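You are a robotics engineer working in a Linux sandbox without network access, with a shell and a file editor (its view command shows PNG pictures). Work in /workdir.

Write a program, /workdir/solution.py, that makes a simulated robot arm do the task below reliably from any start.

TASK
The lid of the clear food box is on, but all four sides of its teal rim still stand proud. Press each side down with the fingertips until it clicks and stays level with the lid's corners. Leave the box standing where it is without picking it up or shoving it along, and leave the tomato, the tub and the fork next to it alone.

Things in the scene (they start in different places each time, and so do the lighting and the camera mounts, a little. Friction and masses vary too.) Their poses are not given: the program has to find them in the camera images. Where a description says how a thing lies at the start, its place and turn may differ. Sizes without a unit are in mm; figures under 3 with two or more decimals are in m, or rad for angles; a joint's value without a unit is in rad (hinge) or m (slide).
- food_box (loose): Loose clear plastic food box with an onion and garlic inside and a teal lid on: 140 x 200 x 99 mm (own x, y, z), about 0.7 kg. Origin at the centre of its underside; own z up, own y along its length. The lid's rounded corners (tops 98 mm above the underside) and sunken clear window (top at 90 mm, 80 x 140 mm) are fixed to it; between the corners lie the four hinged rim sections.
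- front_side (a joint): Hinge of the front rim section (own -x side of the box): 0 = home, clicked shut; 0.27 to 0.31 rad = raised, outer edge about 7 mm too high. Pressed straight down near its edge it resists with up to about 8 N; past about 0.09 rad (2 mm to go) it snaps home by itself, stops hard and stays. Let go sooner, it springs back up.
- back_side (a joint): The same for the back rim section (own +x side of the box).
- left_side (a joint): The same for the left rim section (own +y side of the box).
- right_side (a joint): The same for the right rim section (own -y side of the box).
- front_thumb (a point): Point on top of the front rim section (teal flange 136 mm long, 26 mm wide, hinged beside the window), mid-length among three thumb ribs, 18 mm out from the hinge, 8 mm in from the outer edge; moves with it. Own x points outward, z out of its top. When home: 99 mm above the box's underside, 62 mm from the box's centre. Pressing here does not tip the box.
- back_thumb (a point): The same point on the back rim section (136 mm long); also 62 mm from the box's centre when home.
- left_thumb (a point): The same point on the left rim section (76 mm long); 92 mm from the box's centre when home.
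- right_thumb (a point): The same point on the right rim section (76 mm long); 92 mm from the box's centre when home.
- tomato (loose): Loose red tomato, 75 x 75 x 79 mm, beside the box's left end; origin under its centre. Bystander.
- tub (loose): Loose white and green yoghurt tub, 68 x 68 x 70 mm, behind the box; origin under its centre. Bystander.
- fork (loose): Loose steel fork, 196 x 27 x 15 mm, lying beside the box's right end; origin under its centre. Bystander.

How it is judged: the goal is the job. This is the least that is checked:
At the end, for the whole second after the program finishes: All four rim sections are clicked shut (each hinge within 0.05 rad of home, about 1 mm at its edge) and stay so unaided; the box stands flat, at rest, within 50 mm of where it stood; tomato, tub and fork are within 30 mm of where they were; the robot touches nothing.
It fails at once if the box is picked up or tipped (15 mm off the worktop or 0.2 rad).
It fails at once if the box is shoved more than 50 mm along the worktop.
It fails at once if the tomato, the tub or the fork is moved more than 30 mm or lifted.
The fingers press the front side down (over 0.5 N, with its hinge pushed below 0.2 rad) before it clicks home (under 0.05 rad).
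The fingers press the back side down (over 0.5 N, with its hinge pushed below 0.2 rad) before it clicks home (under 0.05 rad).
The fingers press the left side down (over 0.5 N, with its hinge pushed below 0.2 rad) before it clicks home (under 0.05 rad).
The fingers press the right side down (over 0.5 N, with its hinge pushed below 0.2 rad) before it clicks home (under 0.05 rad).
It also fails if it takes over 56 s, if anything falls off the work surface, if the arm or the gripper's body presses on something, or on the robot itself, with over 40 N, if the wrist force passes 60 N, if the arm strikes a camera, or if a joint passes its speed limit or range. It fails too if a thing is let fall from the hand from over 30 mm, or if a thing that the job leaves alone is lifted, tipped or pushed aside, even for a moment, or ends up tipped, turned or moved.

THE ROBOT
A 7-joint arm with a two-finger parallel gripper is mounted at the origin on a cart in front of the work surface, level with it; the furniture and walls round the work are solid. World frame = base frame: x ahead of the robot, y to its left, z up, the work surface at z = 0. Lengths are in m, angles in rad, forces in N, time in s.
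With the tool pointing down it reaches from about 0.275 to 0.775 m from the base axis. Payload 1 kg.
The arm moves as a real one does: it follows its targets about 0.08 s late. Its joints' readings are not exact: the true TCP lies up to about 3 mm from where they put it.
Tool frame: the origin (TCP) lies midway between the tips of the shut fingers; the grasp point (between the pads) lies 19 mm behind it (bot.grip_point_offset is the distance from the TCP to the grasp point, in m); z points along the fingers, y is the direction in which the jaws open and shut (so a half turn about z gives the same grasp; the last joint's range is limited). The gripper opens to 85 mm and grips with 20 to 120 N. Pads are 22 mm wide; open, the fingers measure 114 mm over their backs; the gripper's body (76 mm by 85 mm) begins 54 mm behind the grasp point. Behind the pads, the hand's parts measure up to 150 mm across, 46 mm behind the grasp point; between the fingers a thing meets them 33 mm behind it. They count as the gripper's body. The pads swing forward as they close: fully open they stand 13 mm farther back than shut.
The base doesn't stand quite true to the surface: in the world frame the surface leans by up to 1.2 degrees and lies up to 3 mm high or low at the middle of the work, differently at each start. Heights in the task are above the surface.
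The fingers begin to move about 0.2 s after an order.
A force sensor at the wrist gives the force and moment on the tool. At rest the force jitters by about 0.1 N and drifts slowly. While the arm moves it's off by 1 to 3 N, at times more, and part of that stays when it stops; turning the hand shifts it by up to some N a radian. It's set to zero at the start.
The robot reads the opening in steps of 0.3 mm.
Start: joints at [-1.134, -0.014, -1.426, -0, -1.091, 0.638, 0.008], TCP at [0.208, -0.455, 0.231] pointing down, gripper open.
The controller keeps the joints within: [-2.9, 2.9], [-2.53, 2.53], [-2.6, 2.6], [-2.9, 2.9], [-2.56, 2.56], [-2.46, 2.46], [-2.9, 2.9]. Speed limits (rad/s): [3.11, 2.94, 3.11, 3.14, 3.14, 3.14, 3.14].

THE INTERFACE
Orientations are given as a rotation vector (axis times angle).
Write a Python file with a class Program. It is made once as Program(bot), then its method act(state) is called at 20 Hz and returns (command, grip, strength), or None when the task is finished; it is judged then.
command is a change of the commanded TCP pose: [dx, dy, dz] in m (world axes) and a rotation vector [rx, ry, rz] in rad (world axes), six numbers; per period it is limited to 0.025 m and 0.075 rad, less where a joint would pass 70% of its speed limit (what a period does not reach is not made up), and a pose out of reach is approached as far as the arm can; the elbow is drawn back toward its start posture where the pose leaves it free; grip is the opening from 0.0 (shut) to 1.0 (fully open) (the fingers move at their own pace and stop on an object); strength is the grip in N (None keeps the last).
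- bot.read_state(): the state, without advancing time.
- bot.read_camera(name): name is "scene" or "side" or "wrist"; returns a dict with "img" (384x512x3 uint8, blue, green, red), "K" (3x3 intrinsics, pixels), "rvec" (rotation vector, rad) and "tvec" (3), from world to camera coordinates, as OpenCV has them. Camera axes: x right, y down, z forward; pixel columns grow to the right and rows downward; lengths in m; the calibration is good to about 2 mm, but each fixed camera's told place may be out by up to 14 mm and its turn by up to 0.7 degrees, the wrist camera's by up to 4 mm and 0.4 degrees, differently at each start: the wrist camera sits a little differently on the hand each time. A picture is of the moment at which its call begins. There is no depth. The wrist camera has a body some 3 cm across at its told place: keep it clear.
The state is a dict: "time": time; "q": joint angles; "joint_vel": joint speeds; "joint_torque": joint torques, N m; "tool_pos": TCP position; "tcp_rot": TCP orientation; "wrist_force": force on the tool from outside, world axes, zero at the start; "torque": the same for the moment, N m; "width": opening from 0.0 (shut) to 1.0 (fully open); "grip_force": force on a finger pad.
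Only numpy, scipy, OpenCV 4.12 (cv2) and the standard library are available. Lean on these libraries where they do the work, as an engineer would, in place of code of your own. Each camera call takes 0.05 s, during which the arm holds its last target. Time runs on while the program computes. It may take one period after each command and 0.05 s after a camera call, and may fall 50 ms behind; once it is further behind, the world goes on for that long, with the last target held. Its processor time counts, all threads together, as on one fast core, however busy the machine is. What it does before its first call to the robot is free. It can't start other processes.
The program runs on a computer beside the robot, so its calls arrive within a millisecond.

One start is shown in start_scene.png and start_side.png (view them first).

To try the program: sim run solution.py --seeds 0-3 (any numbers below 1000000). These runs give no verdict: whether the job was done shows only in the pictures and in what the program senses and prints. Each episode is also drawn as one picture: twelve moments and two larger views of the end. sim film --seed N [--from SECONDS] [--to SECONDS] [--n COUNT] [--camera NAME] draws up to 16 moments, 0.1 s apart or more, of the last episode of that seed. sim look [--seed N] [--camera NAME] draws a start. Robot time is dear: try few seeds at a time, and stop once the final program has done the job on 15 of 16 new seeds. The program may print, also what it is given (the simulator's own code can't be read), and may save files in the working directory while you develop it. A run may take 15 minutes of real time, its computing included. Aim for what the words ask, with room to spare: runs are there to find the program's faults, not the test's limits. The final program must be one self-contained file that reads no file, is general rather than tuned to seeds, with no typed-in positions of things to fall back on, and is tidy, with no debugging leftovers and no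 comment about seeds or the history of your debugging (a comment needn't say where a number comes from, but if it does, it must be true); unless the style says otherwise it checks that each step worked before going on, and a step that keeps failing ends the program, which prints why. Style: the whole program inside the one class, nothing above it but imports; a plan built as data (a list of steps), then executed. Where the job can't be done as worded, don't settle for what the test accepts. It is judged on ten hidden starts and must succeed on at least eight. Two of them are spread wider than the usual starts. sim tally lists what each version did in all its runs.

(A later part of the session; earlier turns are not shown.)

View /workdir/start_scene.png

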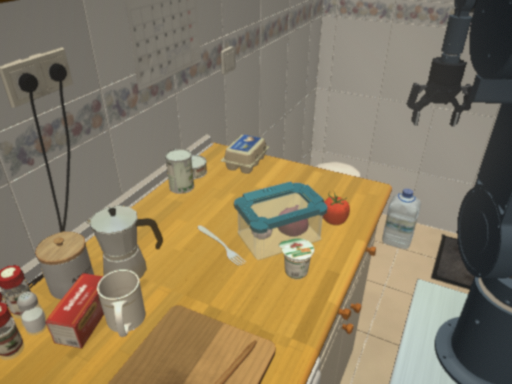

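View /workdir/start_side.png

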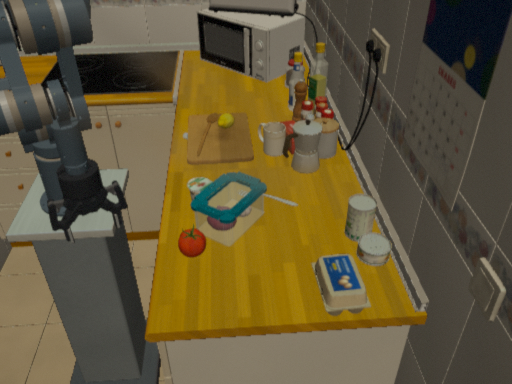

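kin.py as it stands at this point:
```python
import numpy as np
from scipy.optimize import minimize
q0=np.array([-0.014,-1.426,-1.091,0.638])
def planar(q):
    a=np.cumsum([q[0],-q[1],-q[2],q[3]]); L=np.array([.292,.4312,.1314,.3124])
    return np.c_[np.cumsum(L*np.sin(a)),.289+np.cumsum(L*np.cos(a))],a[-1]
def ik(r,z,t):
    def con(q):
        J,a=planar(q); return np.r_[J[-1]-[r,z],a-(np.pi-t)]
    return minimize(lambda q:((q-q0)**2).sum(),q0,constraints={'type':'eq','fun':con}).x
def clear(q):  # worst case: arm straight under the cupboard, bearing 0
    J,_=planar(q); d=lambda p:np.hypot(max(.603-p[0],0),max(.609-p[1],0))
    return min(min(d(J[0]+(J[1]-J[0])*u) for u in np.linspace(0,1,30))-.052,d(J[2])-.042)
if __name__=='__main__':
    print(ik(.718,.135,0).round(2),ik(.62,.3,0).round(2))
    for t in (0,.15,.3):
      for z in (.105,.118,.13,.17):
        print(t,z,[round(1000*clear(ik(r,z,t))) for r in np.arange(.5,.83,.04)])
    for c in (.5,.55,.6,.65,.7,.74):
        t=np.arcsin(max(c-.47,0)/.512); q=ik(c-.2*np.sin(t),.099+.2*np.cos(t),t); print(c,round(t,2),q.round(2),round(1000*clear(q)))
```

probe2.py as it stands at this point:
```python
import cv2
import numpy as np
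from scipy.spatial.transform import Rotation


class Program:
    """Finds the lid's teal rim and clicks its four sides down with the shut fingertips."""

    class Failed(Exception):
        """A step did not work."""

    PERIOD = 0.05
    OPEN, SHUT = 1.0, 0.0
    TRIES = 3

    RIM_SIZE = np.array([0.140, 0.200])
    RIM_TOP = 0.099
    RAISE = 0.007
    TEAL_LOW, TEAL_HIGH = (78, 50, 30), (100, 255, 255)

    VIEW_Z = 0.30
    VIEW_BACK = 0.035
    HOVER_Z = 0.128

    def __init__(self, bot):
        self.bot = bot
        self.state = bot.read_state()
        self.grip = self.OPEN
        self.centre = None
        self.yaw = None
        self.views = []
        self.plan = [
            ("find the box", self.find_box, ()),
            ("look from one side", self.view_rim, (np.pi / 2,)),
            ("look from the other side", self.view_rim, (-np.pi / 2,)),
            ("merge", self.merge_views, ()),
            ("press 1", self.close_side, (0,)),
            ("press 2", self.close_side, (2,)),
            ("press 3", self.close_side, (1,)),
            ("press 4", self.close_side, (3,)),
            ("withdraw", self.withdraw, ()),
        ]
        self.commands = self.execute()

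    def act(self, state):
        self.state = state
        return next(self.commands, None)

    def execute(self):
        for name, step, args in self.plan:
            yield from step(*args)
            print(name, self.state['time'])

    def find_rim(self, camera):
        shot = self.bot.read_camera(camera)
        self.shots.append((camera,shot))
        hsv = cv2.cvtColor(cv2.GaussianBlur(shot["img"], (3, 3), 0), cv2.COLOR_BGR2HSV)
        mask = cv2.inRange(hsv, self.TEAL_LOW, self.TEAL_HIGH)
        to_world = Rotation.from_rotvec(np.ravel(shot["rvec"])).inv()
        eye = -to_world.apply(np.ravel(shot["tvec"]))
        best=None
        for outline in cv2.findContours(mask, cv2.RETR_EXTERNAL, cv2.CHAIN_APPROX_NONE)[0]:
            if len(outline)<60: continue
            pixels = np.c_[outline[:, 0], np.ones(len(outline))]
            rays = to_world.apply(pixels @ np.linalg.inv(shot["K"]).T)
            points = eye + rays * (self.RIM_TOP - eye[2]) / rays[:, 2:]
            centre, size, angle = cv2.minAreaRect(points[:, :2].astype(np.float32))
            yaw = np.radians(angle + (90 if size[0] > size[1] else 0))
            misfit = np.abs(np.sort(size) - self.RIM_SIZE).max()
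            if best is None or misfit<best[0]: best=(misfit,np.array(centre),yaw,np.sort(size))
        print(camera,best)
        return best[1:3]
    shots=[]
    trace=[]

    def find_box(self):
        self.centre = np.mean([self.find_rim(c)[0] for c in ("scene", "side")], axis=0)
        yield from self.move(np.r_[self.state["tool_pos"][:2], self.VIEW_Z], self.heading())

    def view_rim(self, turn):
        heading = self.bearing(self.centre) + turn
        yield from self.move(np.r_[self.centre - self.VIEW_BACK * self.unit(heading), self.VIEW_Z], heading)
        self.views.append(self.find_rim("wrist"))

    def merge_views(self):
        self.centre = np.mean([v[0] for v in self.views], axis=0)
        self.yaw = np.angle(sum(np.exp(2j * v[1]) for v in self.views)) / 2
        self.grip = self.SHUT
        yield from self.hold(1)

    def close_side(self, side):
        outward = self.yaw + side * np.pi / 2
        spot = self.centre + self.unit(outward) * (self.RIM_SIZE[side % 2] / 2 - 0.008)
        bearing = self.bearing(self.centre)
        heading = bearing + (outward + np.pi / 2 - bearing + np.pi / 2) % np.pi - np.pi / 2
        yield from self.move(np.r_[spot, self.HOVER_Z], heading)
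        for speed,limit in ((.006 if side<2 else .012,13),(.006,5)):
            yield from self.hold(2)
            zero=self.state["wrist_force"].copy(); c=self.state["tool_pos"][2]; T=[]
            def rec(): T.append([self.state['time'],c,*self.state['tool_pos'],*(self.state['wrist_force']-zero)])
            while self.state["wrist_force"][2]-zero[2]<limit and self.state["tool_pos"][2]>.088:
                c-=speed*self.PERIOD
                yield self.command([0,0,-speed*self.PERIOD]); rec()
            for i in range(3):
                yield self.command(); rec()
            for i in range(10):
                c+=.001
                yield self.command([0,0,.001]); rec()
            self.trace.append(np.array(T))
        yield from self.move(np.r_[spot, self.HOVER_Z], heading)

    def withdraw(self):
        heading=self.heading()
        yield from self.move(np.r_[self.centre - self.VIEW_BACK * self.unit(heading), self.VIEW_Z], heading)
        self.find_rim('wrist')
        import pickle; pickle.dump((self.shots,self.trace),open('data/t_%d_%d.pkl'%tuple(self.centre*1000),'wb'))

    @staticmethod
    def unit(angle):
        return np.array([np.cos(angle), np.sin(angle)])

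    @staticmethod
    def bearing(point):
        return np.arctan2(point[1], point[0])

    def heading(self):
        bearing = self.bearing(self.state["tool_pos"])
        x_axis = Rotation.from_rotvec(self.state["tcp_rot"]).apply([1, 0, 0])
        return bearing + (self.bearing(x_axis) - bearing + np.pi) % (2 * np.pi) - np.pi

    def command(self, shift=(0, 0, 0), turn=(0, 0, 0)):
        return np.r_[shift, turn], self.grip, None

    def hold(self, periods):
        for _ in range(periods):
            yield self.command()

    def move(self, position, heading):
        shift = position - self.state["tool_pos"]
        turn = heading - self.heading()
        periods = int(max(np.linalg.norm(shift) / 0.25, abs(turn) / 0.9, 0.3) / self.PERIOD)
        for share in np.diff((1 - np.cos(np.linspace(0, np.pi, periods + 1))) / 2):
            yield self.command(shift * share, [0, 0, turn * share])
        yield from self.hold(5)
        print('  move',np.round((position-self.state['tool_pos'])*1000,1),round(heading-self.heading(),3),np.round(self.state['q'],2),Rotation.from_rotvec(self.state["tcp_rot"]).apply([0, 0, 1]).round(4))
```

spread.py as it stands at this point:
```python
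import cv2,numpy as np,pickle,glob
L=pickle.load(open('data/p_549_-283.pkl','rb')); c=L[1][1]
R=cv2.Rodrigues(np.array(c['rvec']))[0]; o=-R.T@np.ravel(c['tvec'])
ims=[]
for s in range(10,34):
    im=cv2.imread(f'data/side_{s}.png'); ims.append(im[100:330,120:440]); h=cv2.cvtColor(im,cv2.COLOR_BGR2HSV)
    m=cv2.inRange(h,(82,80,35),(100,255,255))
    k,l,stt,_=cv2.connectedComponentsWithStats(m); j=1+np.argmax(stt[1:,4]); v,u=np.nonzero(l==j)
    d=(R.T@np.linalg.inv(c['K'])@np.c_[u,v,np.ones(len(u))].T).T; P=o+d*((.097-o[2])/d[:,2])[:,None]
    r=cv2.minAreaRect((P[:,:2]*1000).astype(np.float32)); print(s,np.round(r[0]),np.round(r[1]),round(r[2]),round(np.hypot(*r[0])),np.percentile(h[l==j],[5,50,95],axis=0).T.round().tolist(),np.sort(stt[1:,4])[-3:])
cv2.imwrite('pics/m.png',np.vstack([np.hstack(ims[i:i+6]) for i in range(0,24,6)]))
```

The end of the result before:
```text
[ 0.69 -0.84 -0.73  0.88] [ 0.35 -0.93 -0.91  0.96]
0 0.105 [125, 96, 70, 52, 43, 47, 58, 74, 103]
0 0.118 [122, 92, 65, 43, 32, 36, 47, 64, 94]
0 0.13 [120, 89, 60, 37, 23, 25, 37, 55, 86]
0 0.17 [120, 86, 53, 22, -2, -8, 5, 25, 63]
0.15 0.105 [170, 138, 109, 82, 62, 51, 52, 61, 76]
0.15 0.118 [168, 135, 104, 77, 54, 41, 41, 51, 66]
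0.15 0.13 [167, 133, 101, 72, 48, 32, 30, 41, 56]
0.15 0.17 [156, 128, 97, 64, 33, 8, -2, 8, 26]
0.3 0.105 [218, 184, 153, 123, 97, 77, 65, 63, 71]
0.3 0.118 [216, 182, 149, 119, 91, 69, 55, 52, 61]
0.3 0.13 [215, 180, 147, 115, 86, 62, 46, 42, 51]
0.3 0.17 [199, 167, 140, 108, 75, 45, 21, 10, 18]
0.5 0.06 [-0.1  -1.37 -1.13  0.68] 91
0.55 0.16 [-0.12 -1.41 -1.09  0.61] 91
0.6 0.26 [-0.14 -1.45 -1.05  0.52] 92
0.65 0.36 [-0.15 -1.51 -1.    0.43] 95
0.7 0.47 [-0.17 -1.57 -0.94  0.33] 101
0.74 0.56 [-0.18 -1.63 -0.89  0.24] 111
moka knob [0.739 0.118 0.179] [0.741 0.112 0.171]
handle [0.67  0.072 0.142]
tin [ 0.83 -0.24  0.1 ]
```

```bash
cd /workdir; cat > solution.py <<'E'
import cv2
import numpy as np
from scipy.spatial.transform import Rotation


class Program:
    """Finds the lid's teal rim and clicks its four sides down with the shut fingertips.

    A pose is [x, y, z, bearing, lean, roll]: the fingers point down, lean away from the base
    in the direction of the bearing, and the hand is rolled about them.
    """

    class Failed(Exception):
        """A step did not work."""

    PERIOD = 0.05
    OPEN, SHUT = 1.0, 0.0
    TRIES = 3

    # The lid.
    RIM_SIZE = np.array([0.140, 0.200])
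    RIM_Z = 0.099
    THUMB_INSET = 0.008
    TEAL = ((78, 50, 30), (100, 255, 255))  # HSV range

    # A cupboard overhangs the back of the worktop. To keep the wrist clear of it, the hand
    # leans when it is up high for a look, and otherwise stays just above the lid.
    HAND_LENGTH = 0.312  # TCP to wrist joint
    VIEW_DISTANCE = 0.20  # TCP to lid
    VIEW_WRIST_REACH = 0.47
    VIEW_OFFSET = 0.035  # shifts the lid up the picture, clear of the fingers
    FIRST_HOVER_Z = 0.128
    HOVER_GAP = 0.011

    # Motion: mean speeds of free moves, then the speeds and forces of feeling and pressing.
    SPEED, TURN_SPEED = 0.22, 0.9
    TOUCH_SPEED, PRESS_SPEED = 0.010, 0.005
    TOUCH_FORCE = 2.0
    PRESS_FORCES = (12.0, 15.0, 18.0)  # one for each try
    BUMP_FORCE = 25.0
    LOWEST_Z = 0.085
    MIN_DROP = 0.0035  # a side that has clicked lies at least this much lower than it stood
    MAX_REBOUND = 0.002  # and no more than this above where the press ended

    def __init__(self, bot):
        self.bot = bot
        self.state = bot.read_state()
        self.pose = self.start_pose()
        self.grip = self.OPEN
        self.centre = None
        self.sightings = []
        self.thumbs = {}
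        self.hover_z = self.FIRST_HOVER_Z
        self.plan = [
            ("find the box", self.find_box),
            ("look at the lid", self.view_lid, np.pi / 2),
            ("look again, half a turn round", self.view_lid, -np.pi / 2),
            ("place the thumb points", self.place_thumbs),
            ("shut the fingers", self.shut_fingers),
            ("click the near side", self.click_side, "near"),
            ("click the far side", self.click_side, "far"),
            ("click the side to the robot's left", self.click_side, "left"),
            ("click the side to the robot's right", self.click_side, "right"),
            ("withdraw", self.withdraw),
        ]
        self.commands = self.execute()

    def act(self, state):
        self.state = state
        return next(self.commands, None)

    def execute(self):
        """Runs the plan. A step that moves the robot yields its commands."""
        for name, step, *args in self.plan:
            try:
                yield from step(*args) or ()
            except self.Failed as reason:
                print(f"Stopped, could not {name}: {reason}")
                return
        print("Done: all four sides are clicked shut.")

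    # ---- Steps ----

    def find_box(self):
        for _ in range(self.TRIES):
            rims = [self.find_rim(camera, tolerance=0.04) for camera in ("scene", "side")]
            centres = [rim[0] for rim in rims if rim]
            if centres:
                self.centre = np.mean(centres, axis=0)
                return
            yield from self.hold(2)
        raise self.Failed("neither fixed camera shows a teal rim of the lid's size")

    def view_lid(self, roll):
        for attempt in range(self.TRIES):
            yield from self.move(self.view_pose(roll, self.VIEW_DISTANCE + 0.025 * attempt))
            rim = self.find_rim("wrist", tolerance=0.015)
            if rim:
                self.sightings.append(rim)
                self.centre = rim[0]
                return
        raise self.Failed("the wrist camera does not show the whole rim")

    def place_thumbs(self):
        """Averages the two opposed views, which cancels the error of the camera's mount."""
        centres, yaws = map(np.array, zip(*self.sightings))
        if np.linalg.norm(centres[0] - centres[1]) > 0.025 or abs(np.sin(yaws[0] - yaws[1])) > 0.1:
            raise self.Failed("the two views of the lid disagree")
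        self.centre = centres.mean(axis=0)
        yaw = np.angle(np.exp(2j * yaws).sum()) / 2
        for side in range(4):
            outward = yaw + side * np.pi / 2
            reach = self.RIM_SIZE[side % 2] / 2 - self.THUMB_INSET
            quarter = int(np.floor((outward - self.bearing(self.centre)) / (np.pi / 2) + 0.5))
            name = ("far", "left", "near", "right")[quarter % 4]
            self.thumbs[name] = (self.centre + reach * self.unit(outward), outward)

    def shut_fingers(self):
        self.grip = self.SHUT
        for _ in range(60):
            yield from self.hold(1)
            if self.state["width"] < 0.03:
                return
        raise self.Failed("they stay open")

    def click_side(self, name):
        """Presses a side to its stop, lets go, and feels that it has stayed down."""
        yield from self.move(self.hover_pose(name))
        unloaded = yield from self.tare()
        raised_z = yield from self.descend(self.TOUCH_SPEED, unloaded + self.TOUCH_FORCE)
        self.hover_z = raised_z + self.HOVER_GAP
        for force in self.PRESS_FORCES:
            stop_z = yield from self.descend(self.PRESS_SPEED, unloaded + force)
            yield from self.rise_to(raised_z + 0.003)
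            unloaded = yield from self.tare()
            rest_z = yield from self.descend(self.TOUCH_SPEED, unloaded + self.TOUCH_FORCE)
            if raised_z - rest_z > self.MIN_DROP and rest_z - stop_z < self.MAX_REBOUND:
                print(f"The {name} side clicked and stays {1000 * (raised_z - rest_z):.1f} mm lower.")
                yield from self.rise_to(self.hover_z)
                return
        yield from self.rise_to(self.hover_z)
        raise self.Failed("it does not stay down")

    def withdraw(self):
        yield from self.move(self.view_pose(self.pose[5], self.VIEW_DISTANCE))

    # ---- Vision ----

    def find_rim(self, camera, tolerance):
        """Returns (centre, yaw) of the teal outline that best fits the lid's size, or None."""
        shot = self.bot.read_camera(camera)
        hsv = cv2.cvtColor(cv2.GaussianBlur(shot["img"], (3, 3), 0), cv2.COLOR_BGR2HSV)
        mask = cv2.morphologyEx(cv2.inRange(hsv, *self.TEAL), cv2.MORPH_OPEN, np.ones((3, 3)))
        to_world = Rotation.from_rotvec(np.ravel(shot["rvec"])).inv()
        eye = -to_world.apply(np.ravel(shot["tvec"]))
        rim = None
        for outline in cv2.findContours(mask, cv2.RETR_EXTERNAL, cv2.CHAIN_APPROX_SIMPLE)[0]:
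            if cv2.contourArea(outline) < 200:
                continue
            pixels = np.c_[outline[:, 0], np.ones(len(outline))]
            rays = to_world.apply(pixels @ np.linalg.inv(shot["K"]).T)
            points = eye + rays * (self.RIM_Z - eye[2]) / rays[:, 2:]
            centre, size, angle = cv2.minAreaRect(points[:, :2].astype(np.float32))
            misfit = np.abs(np.sort(size) - self.RIM_SIZE).max()
            if misfit < tolerance:
                tolerance = misfit
                rim = np.array(centre), np.radians(angle + (90 if size[0] > size[1] else 0))
        return rim

    # ---- Poses ----

    @staticmethod
    def unit(angle):
        return np.array([np.cos(angle), np.sin(angle)])

    @staticmethod
    def bearing(vector):
        return np.arctan2(vector[1], vector[0])

    @staticmethod
    def orientation(pose):
        bearing, lean, roll = pose[3:]
        return Rotation.from_euler("ZYZ", [bearing, -lean, roll]) * Rotation.from_euler("x", np.pi)

    def start_pose(self):
        bearing = self.bearing(self.state["tool_pos"])
        heading = self.bearing(Rotation.from_rotvec(self.state["tcp_rot"]).apply([1, 0, 0]))
        return np.r_[self.state["tool_pos"], bearing, 0.0, heading - bearing]

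    def view_pose(self, roll, distance):
        """The hand aimed at the lid, leaning as much as it takes to keep the wrist back."""
        excess = max(np.linalg.norm(self.centre) - self.VIEW_WRIST_REACH, 0.0)
        lean = np.arcsin(min(excess / (distance + self.HAND_LENGTH), 0.7))
        pose = np.r_[self.centre, self.RIM_Z, self.bearing(self.centre), lean, roll]
        pose[:3] -= self.orientation(pose).apply([self.VIEW_OFFSET, 0, distance])
        return pose

    def hover_pose(self, name):
        """Upright over a thumb point, with the width of the pads along the side."""
        spot, outward = self.thumbs[name]
        bearing = self.bearing(spot)
        across = outward - bearing - self.pose[5]
        roll = self.pose[5] + across % np.pi - np.pi / 2
        if abs(roll) > 2.5:
            roll -= np.sign(roll) * np.pi
        return np.r_[spot, self.hover_z, bearing, 0.0, roll]

    # ---- Motion ----

    def command(self, pose):
        """The command that takes the arm's target to this pose."""
        turn = self.orientation(pose) * self.orientation(self.pose).inv()
        change = np.r_[pose[:3] - self.pose[:3], turn.as_rotvec()]
        self.pose = pose
        return change, self.grip, None

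    def hold(self, periods):
        for _ in range(periods):
            yield self.command(self.pose)

    def move(self, goal):
        """Goes smoothly to a pose and checks that the hand got there."""
        start, force = self.pose, self.state["wrist_force"][2]
        span = goal - start
        turn = np.hypot(abs(span[3]) + abs(span[5]), span[4])
        duration = max(np.linalg.norm(span[:3]) / self.SPEED, turn / self.TURN_SPEED, 0.3)
        for phase in np.linspace(0, np.pi, int(np.ceil(duration / self.PERIOD)) + 1)[1:]:
            yield self.command(start + span * (1 - np.cos(phase)) / 2)
            if self.state["wrist_force"][2] - force > self.BUMP_FORCE:
                raise self.Failed("the hand met something on its way")
        for _ in range(20):
            yield from self.hold(1)
            if np.linalg.norm(self.state["tool_pos"] - goal[:3]) < 0.0015 \
                    and np.abs(self.state["joint_vel"]).max() < 0.03:
                return
        raise self.Failed(f"the hand did not reach {np.round(goal[:3], 3)}")

    def rise_to(self, height):
        yield from self.move(np.r_[self.pose[:2], height, self.pose[3:]])

    def tare(self):
        """Returns the upward force that the sensor reads on the free hand."""
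        readings = []
        for _ in range(3):
            yield from self.hold(1)
            readings.append(self.state["wrist_force"][2])
        return np.mean(readings)

    def descend(self, speed, force):
        """Sinks until the sensor reads this upward force; returns the height of the TCP."""
        while self.state["wrist_force"][2] < force:
            if self.state["tool_pos"][2] < self.LOWEST_Z:
                yield from self.rise_to(self.hover_z)
                raise self.Failed("the fingertips found no rim under them")
            yield self.command(self.pose - [0, 0, speed * self.PERIOD, 0, 0, 0])
        return self.state["tool_pos"][2]
E
cat > wrap.txt <<'E'

import pickle
_Base=Program
class _Bot:
    def __init__(s,b): s.b=b; s.shots=[]
    def read_state(s): return s.b.read_state()
    def read_camera(s,n):
        c=s.b.read_camera(n); s.shots.append((n,c)); return c
class Program(_Base):
    def __init__(s,bot):
        s.log=[]; super().__init__(_Bot(bot))
    def find_rim(s,c,tolerance):
        r=super().find_rim(c,tolerance); print(c,r and (np.round(r[0]*1000,1),round(float(np.degrees(r[1])),1))); return r
    def descend(s,sp,f):
        z=yield from super().descend(sp,f); print('   t %.2f z %.1f'%(s.state['time'],z*1000),end=''); return z
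    def act(s,st):
        s.log.append((st,s.pose.copy())); r=super().act(st)
        if r is None:
            s.bot.read_camera('wrist')
            pickle.dump((s.bot.shots,s.log,s.centre),open('data/r_%d_%d.pkl'%tuple(s.centre*1000),'wb'))
        return r
E
cat > plot.py <<'E'
import pickle,sys,numpy as np,cv2
shots,log,c=pickle.load(open(sys.argv[1],'rb'))
t=np.array([s['time'] for s,_ in log]);F=np.array([s['wrist_force'] for s,_ in log]);z=np.array([s['tool_pos'][2] for s,_ in log]);zc=np.array([p[2] for _,p in log])
im=np.full((900,1900,3),255,np.uint8); t0=8
X=(t-t0)/(t[-1]-t0)*1900
for v in range(-10,26,5): cv2.line(im,(0,350-v*14),(1900,350-v*14),(220,220,220)); cv2.putText(im,str(v),(0,350-v*14),0,.5,(0,0,0))
for v in range(90,131,5): y=880-(v-90)*9; cv2.line(im,(0,y),(1900,y),(220,220,220)); cv2.putText(im,str(v),(0,y),0,.5,(0,0,0))
pl=lambda y,col:cv2.polylines(im,[np.c_[X,y].astype(np.int32)],False,col,1,cv2.LINE_AA)
for k,col in enumerate([(200,200,0),(0,180,0),(0,0,255)]): pl(350-14*F[:,k],col)
pl(880-(np.minimum(z,.132)*1000-90)*9,(255,0,0));pl(880-(np.minimum(zc,.132)*1000-90)*9,(0,0,0))
cv2.imwrite('pics/m.png',im)
E
cat solution.py wrap.txt > dev.py; sim run dev.py --seeds 10; python3 plot.py $(ls -t data/r_*|head -1)
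```

View /workdir/pics/m.png

```text
seed 10: ran (26.2 s)
  peaks (forces smoothed over 0.04 s; joint_speed as a share of its limit): {'wrist_N': 13.92, 'joint_speed': 0.44}
  printed:
    scene (array([ 603.6, -155.2]), 83.8)
    side (array([ 602.8, -129.5]), 82.5)
    wrist (array([ 601.7, -159.8]), 84.1)
    wrist (array([ 608.8, -156.9]), 83.8)
       t 11.00 z 110.4   t 12.70 z 102.8   t 14.65 z 102.9The near side clicked and stays 7.5 mm lower.
       t 17.90 z 108.1   t 19.50 z 100.9   t 21.55 z 101.0The far side clicked and stays 7.1 mm lower.
    Stopped, could not click the side to the robot's left: the hand did not reach [ 0.612 -0.097  0.119]
seed 10 drawn, picture: /workdir/pics/film_5_10.png
1 run
```

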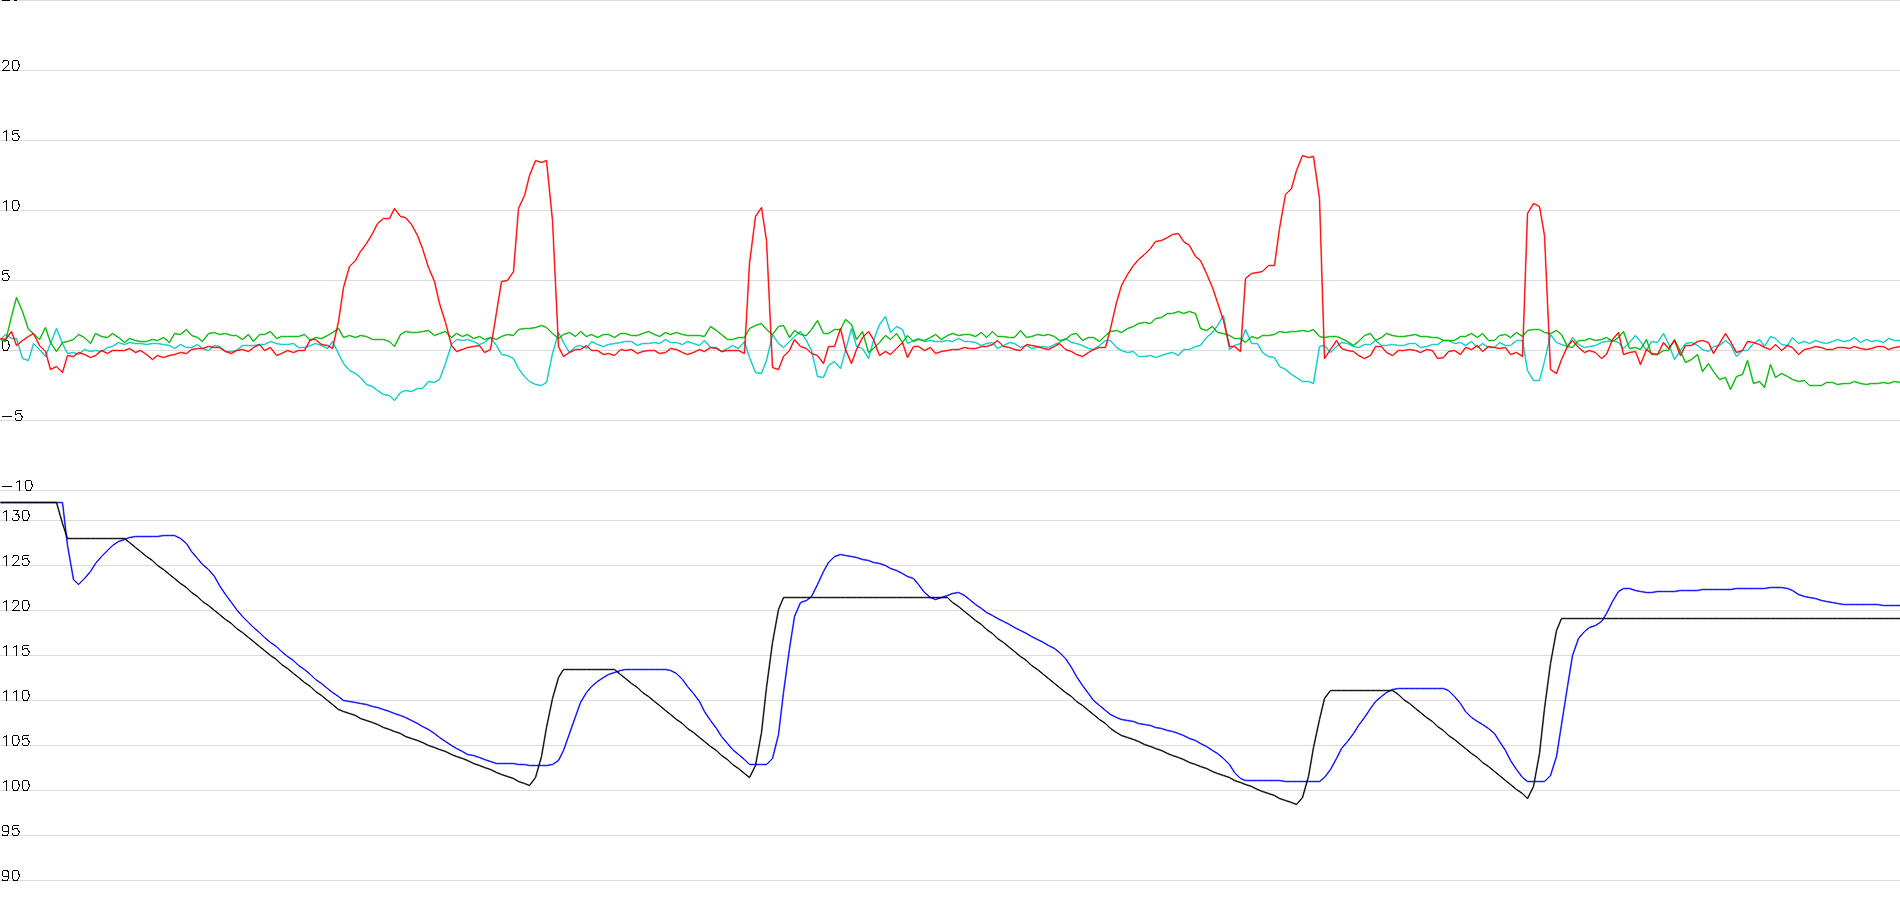

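```bash
cd /workdir; python3 - <<'E'
s=open('solution.py').read()
def rep(a,b):
    global s
    assert s.count(a)==1,a
    s=s.replace(a,b)
rep("HOVER_GAP = 0.011","HOVER_GAP = 0.014")
rep("TOUCH_FORCE = 2.0","TOUCH_FORCE = 2.5")
rep("(12.0, 15.0, 18.0)","(14.0, 17.0, 20.0)")
rep("LOWEST_Z = 0.085","ARRIVAL_ERROR = 0.004\n    LOWEST_Z = 0.080")
rep("above where the press ended\n","above where the press ended\n    MAX_BOX_SHIFT = 0.02\n")
rep('''            if self.state["tool_pos"][2] < self.LOWEST_Z:''','''            if self.pose[2] < self.LOWEST_Z:''')
rep('''            if np.linalg.norm(self.state["tool_pos"] - goal[:3]) < 0.0015 \\
                    and np.abs(self.state["joint_vel"]).max() < 0.03:
''','''            error = np.linalg.norm(self.state["tool_pos"] - goal[:3])
            if error < self.ARRIVAL_ERROR and np.abs(self.state["joint_vel"]).max() < 0.02:
''')
rep("for _ in range(20):","for _ in range(40):")
a=s.index("        for side in range(4):"); b=s.index("    def shut_fingers")
s=s[:a]+'''        far_side = round((self.bearing(self.centre) - yaw) / (np.pi / 2))
        for side, name in enumerate(("far", "left", "near", "right"), start=far_side):
            outward = yaw + side * np.pi / 2
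            reach = self.RIM_SIZE[side % 2] / 2 - self.THUMB_INSET
            self.thumbs[name] = (self.centre + reach * self.unit(outward), outward)

'''+s[b:]
a=s.index("        across = outward"); b=s.index("        return np.r_[spot, self.hover_z")
s=s[:a]+'''        usual_roll = -np.pi / 2 if name in ("near", "far") else 0.0
        roll = usual_roll + (outward - bearing - usual_roll) % np.pi - np.pi / 2
'''+s[b:]
rep('''            ("withdraw", self.withdraw),''','''            ("withdraw and see that the box has stayed put", self.check_box),''')
rep('''    def withdraw(self):
        yield from self.move(self.view_pose(self.pose[5], self.VIEW_DISTANCE))
''','''    def check_box(self):
        self.grip = self.OPEN
        yield from self.view_lid(-np.pi / 2)
        shift = np.linalg.norm(self.sightings[-1][0] - self.sightings[-2][0])
        if shift > self.MAX_BOX_SHIFT:
            raise self.Failed(f"it has moved {1000 * shift:.0f} mm")
        print(f"The box is seen {1000 * shift:.1f} mm from where it stood.")
''')
open('solution.py','w').write(s)
E
rm data/r_*; cat solution.py wrap.txt > dev.py; sim run dev.py --seeds 10,23,30,32 || sim run dev.py --seeds 10
```

```text
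seed 10: ran (40.2 s)
  peaks (forces smoothed over 0.04 s; joint_speed as a share of its limit): {'wrist_N': 16.2, 'joint_speed': 0.44}
  printed:
    scene (array([ 603.6, -155.2]), 83.8)
    side (array([ 602.8, -129.5]), 82.5)
    wrist (array([ 601.7, -159.9]), 84.0)
    wrist (array([ 608.8, -156.9]), 83.9)
       t 10.75 z 110.3   t 12.50 z 102.7   t 14.40 z 102.9The near side clicked and stays 7.5 mm lower.
       t 18.05 z 108.0   t 19.70 z 100.9   t 21.65 z 101.0The far side clicked and stays 7.0 mm lower.
       t 25.60 z 109.5   t 27.35 z 102.2   t 29.30 z 102.2The left side clicked and stays 7.2 mm lower.
       t 32.30 z 108.9   t 34.05 z 101.5   t 36.00 z 101.6The right side clicked and stays 7.3 mm lower.
    wrist (array([ 609.4, -156.8]), 84.0)
    The box is seen 0.6 mm from where it stood.
    Done: all four sides are clicked shut.
seed 23: ran (40.45 s)
  peaks (forces smoothed over 0.04 s; joint_speed as a share of its limit): {'wrist_N': 16.7, 'joint_speed': 0.45}
  printed:
    scene (array([607.9, -57.8]), 33.3)
    side (array([603.1, -65.7]), 35.2)
    wrist (array([622.1, -63.8]), 34.3)
    wrist (array([619.9, -58.2]), 34.5)
       t 10.95 z 109.9   t 12.70 z 102.7   t 14.60 z 103.0The near side clicked and stays 7.0 mm lower.
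       t 17.50 z 110.5   t 19.25 z 103.1   t 21.25 z 103.2The far side clicked and stays 7.3 mm lower.
       t 25.55 z 108.4   t 27.20 z 101.5   t 29.05 z 101.6The left side clicked and stays 6.8 mm lower.
       t 31.95 z 111.6   t 33.65 z 104.3   t 35.65 z 104.4The right side clicked and stays 7.3 mm lower.
    wrist (array([620.6, -58.5]), 34.4)
    The box is seen 0.8 mm from where it stood.
    Done: all four sides are clicked shut.
seed 30: ran (39.6 s)
  peaks (forces smoothed over 0.04 s; joint_speed as a share of its limit): {'wrist_N': 17.05, 'joint_speed': 0.44}
  printed:
    scene (array([ 415.5, -233.2]), 171.3)
    side (array([ 417.6, -242. ]), 172.4)
    wrist (array([ 412.2, -241.3]), 172.5)
    wrist (array([ 413.5, -240. ]), 172.7)
       t 11.10 z 103.9   t 12.75 z 96.6   t 14.60 z 96.9The near side clicked and stays 7.0 mm lower.
       t 17.25 z 106.3   t 18.90 z 99.0   t 20.80 z 99.1The far side clicked and stays 7.3 mm lower.
       t 25.15 z 103.9   t 26.70 z 96.9   t 28.55 z 97.0The left side clicked and stays 6.8 mm lower.
       t 31.40 z 106.3   t 33.15 z 98.7   t 35.05 z 98.8The right side clicked and stays 7.4 mm lower.
    wrist (array([ 414.9, -240.8]), 172.7)
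    The box is seen 1.6 mm from where it stood.
    Done: all four sides are clicked shut.
seed 32: ran (39.5 s)
  peaks (forces smoothed over 0.04 s; joint_speed as a share of its limit): {'wrist_N': 16.95, 'joint_speed': 0.44}
  printed:
    scene (array([ 461.9, -130. ]), 6.0)
    side (array([464.4, -96.1]), 5.4)
    wrist (array([ 463.8, -119.3]), 5.7)
    wrist (array([ 464.8, -118.6]), 5.6)
       t 10.90 z 107.4   t 12.55 z 100.0   t 14.40 z 100.1The near side clicked and stays 7.3 mm lower.
       t 17.15 z 108.9   t 18.80 z 101.7   t 20.75 z 101.7The far side clicked and stays 7.2 mm lower.
       t 24.95 z 107.8   t 26.55 z 100.6   t 28.40 z 100.8The left side clicked and stays 7.0 mm lower.
       t 31.45 z 108.4   t 33.10 z 101.1   t 35.00 z 101.2The right side clicked and stays 7.2 mm lower.
    wrist (array([ 465.8, -119.2]), 5.8)
    The box is seen 1.2 mm from where it stood.
    Done: all four sides are clicked shut.
seed 10 drawn, picture: /workdir/pics/film_9_10.png
seed 23 drawn, picture: /workdir/pics/film_9_23.png
seed 30 drawn, picture: /workdir/pics/film_9_30.png
seed 32 drawn, picture: /workdir/pics/film_9_32.png
4 run
```

```bash
cd /workdir; cat > chk.py <<'E'
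import pickle,glob,sys,numpy as np,cv2
from kin import planar
from solution import Program as P
from scipy.spatial.transform import Rotation as Rot
rows=[];ends=[]
for f in sorted(glob.glob('data/r_*')):
    shots,log,c=pickle.load(open(f,'rb'))
    cl=[]
    for s,_ in log:
        q=s['q'];J,_=planar(q[[1,2,4,5]]); cb=np.cos(q[0]); d=lambda p:np.hypot(max(.603-p[0]*cb-.07*abs(np.sin(q[0])),0),max(.609-p[1],0))
        cl.append(min(d(J[1])-.052,d(J[2])-.042))
    F=np.array([s['wrist_force'] for s,_ in log]);Q=np.array([s['q'] for s,_ in log])
    trav=[s['tool_pos'][2]-p[2] for (s,p),(s2,p2) in zip(log,log[1:]) if p[2]<.13 and np.linalg.norm(p2[:2]-p[:2])>1e-5]
    print(f,'cupboard clearance (y ignored) %.0f'%(1000*min(cl)),'q7',Q[:,6].min().round(2),Q[:,6].max().round(2),'q4',abs(Q[:,3]).max().round(2),'travel dz %.1f'%(1000*min(trav)), 'wrist shots',sum(n=='wrist' for n,_ in shots))
    r=[]
    for n,sh in [shots[i] for i in (2,3,-2)]:
        im=sh['img'].copy();hsv=cv2.cvtColor(cv2.GaussianBlur(im,(3,3),0),cv2.COLOR_BGR2HSV)
        m=cv2.morphologyEx(cv2.inRange(hsv,*P.TEAL),cv2.MORPH_OPEN,np.ones((3,3)))
        cv2.drawContours(im,cv2.findContours(m,cv2.RETR_EXTERNAL,cv2.CHAIN_APPROX_SIMPLE)[0],-1,(255,0,255),1)
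        pts=np.array([[*s['tool_pos'][:2],.1] for s,_ in log if s['wrist_force'][2]>12])
        for u in cv2.projectPoints(pts,np.array(sh['rvec']),np.array(sh['tvec']),sh['K'],None)[0][:,0]: cv2.circle(im,tuple(u.round().astype(int).tolist()),2,(0,0,255),-1)
        r.append(im)
    r.append(cv2.absdiff(shots[3][1]['img'],shots[-2][1]['img'])*2)
    rows.append(np.hstack(r))
    ends.append(np.hstack([shots[-2][1]['img'][10:290,76:436],(np.minimum(cv2.absdiff(shots[3][1]['img'],shots[-2][1]['img']),127)*2)[10:290,76:436]]))
cv2.imwrite('pics/m.png',np.vstack(rows[:4]))
if len(ends)%3: ends+=[ends[0]*0]*(3-len(ends)%3)
cv2.imwrite('pics/n.png',np.vstack([np.hstack(ends[i:i+3]) for i in range(0,len(ends),3)]))
E
python3 chk.py
```

View /workdir/pics/m.png

View /workdir/pics/film_9_23.png

```text
data/r_414_-240.pkl cupboard clearance (y ignored) 105 q7 -1.64 1.65 q4 0.0 travel dz -3.3 wrist shots 4
data/r_465_-119.pkl cupboard clearance (y ignored) 83 q7 -1.64 1.65 q4 0.0 travel dz -2.9 wrist shots 4
data/r_609_-156.pkl cupboard clearance (y ignored) 24 q7 -1.64 1.66 q4 0.03 travel dz -0.9 wrist shots 4
data/r_620_-58.pkl cupboard clearance (y ignored) 10 q7 -1.64 1.66 q4 0.03 travel dz -0.4 wrist shots 4
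```

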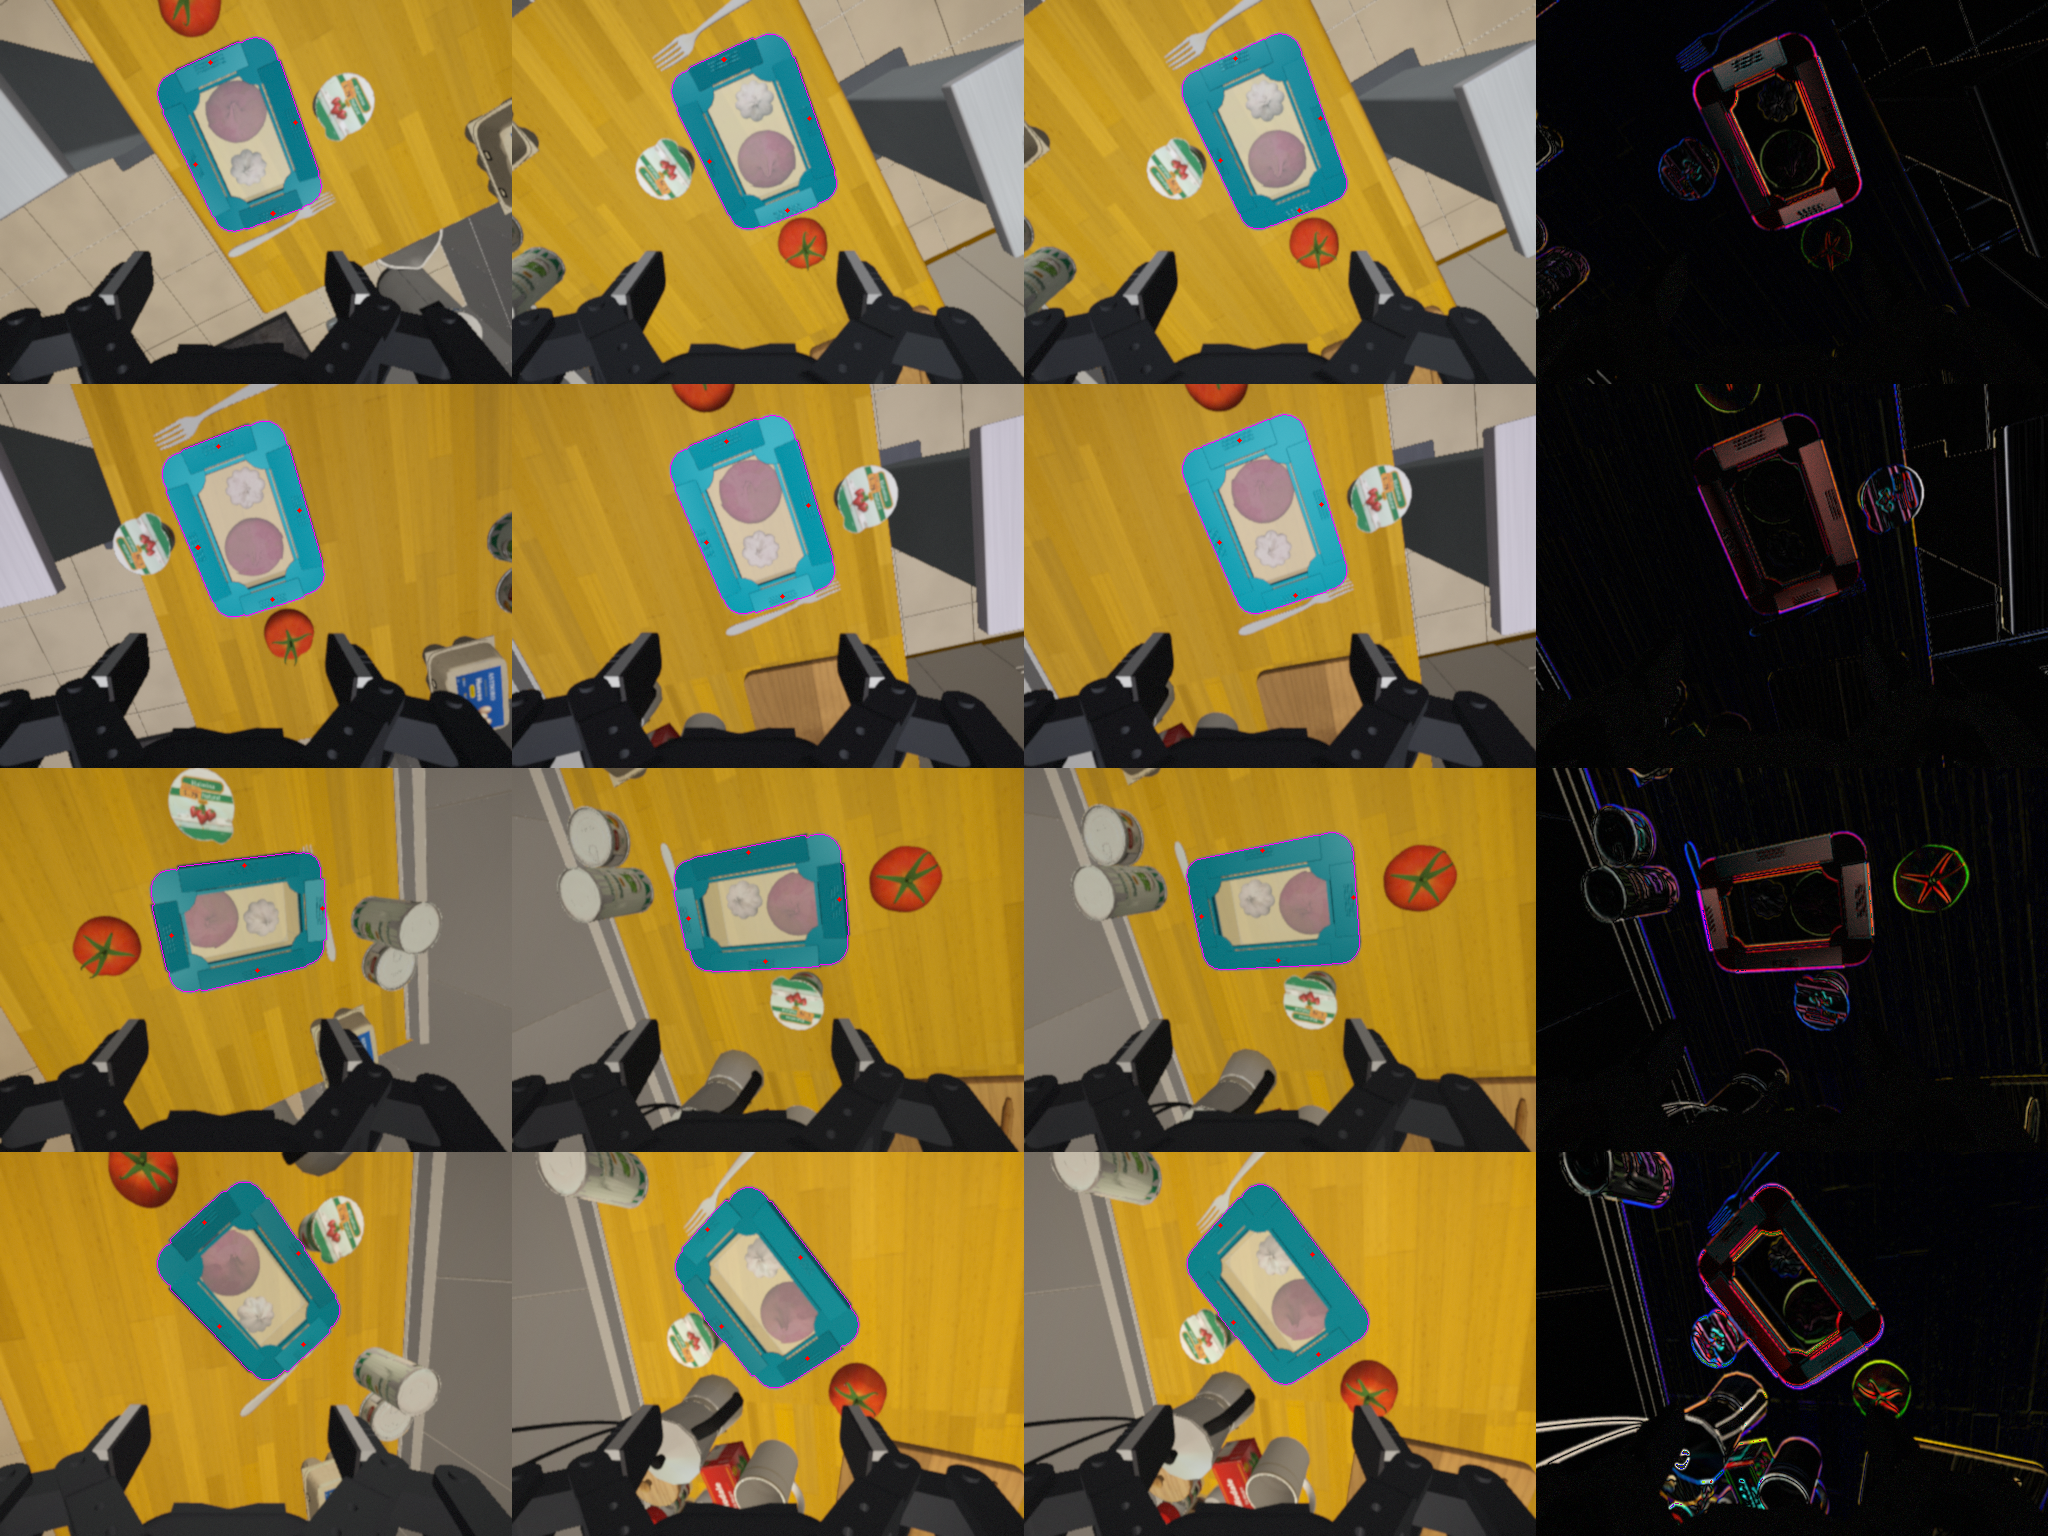

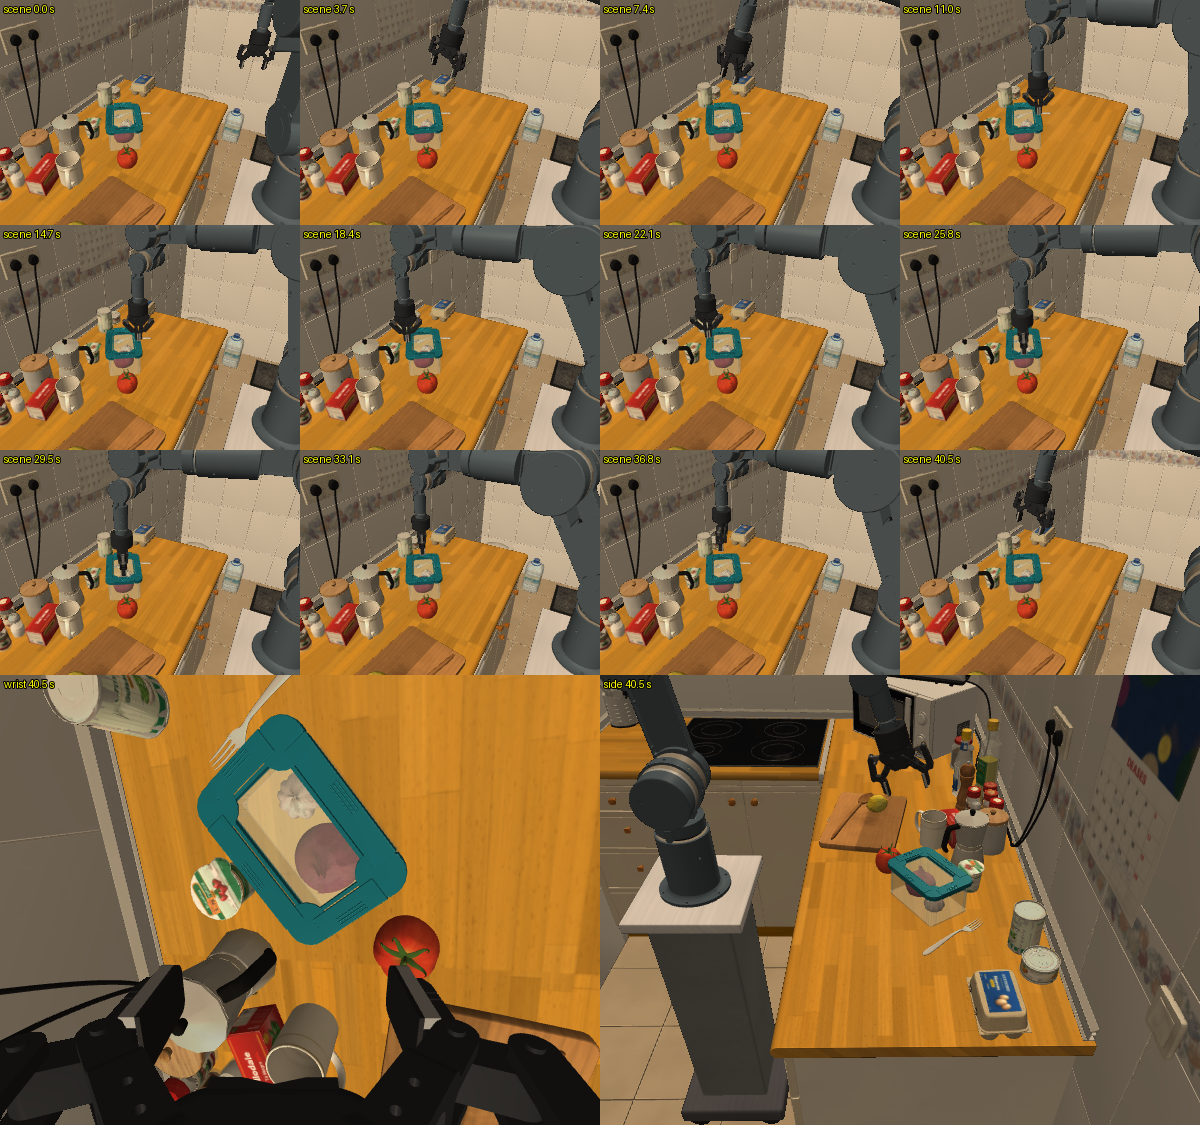

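```bash
cd /workdir; python3 - <<'E'
import pickle,numpy as np
from kin import planar
shots,log,c=pickle.load(open('data/r_620_-58.pkl','rb'))
for s,p in log[::3]:
    q=s['q'];J,_=planar(q[[1,2,4,5]]); d=lambda p:np.hypot(max(.603-p[0]*np.cos(q[0])-.07*abs(np.sin(q[0])),0),max(.609-p[1],0))
    cl=min(d(J[1])-.052,d(J[2])-.042)
    if cl<.03: print(round(s['time'],2),s['tool_pos'].round(3),round(cl*1000))
E
```

```text
15.65 [ 0.662 -0.033  0.128] 24
15.8 [ 0.674 -0.025  0.126] 24
15.95 [ 0.673 -0.025  0.125] 25
16.1 [ 0.672 -0.025  0.124] 26
16.25 [ 0.672 -0.026  0.123] 27
16.4 [ 0.671 -0.026  0.122] 28
16.55 [ 0.672 -0.026  0.121] 29
16.7 [ 0.672 -0.026  0.12 ] 30
21.65 [ 0.673 -0.026  0.122] 28
21.8 [ 0.673 -0.026  0.124] 26
21.95 [ 0.672 -0.026  0.126] 24
22.1 [ 0.667 -0.026  0.127] 24
22.25 [ 0.659 -0.024  0.127] 25
22.4 [ 0.648 -0.02   0.127] 27
30.2 [ 0.648 -0.103  0.126] 25
30.35 [ 0.668 -0.132  0.126] 25
30.5 [ 0.674 -0.14   0.125] 27
30.65 [ 0.674 -0.139  0.124] 27
30.8 [ 0.673 -0.138  0.123] 28
30.95 [ 0.672 -0.138  0.122] 29
36.05 [ 0.674 -0.137  0.123] 29
36.2 [ 0.674 -0.137  0.126] 26
36.35 [ 0.674 -0.137  0.128] 24
36.5 [ 0.671 -0.134  0.132] 20
36.65 [ 0.667 -0.13   0.137] 16
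36.8 [ 0.662 -0.125  0.144] 12
36.95 [ 0.656 -0.119  0.153] 10
37.1 [ 0.649 -0.111  0.164] 12
37.25 [ 0.641 -0.102  0.176] 20
```

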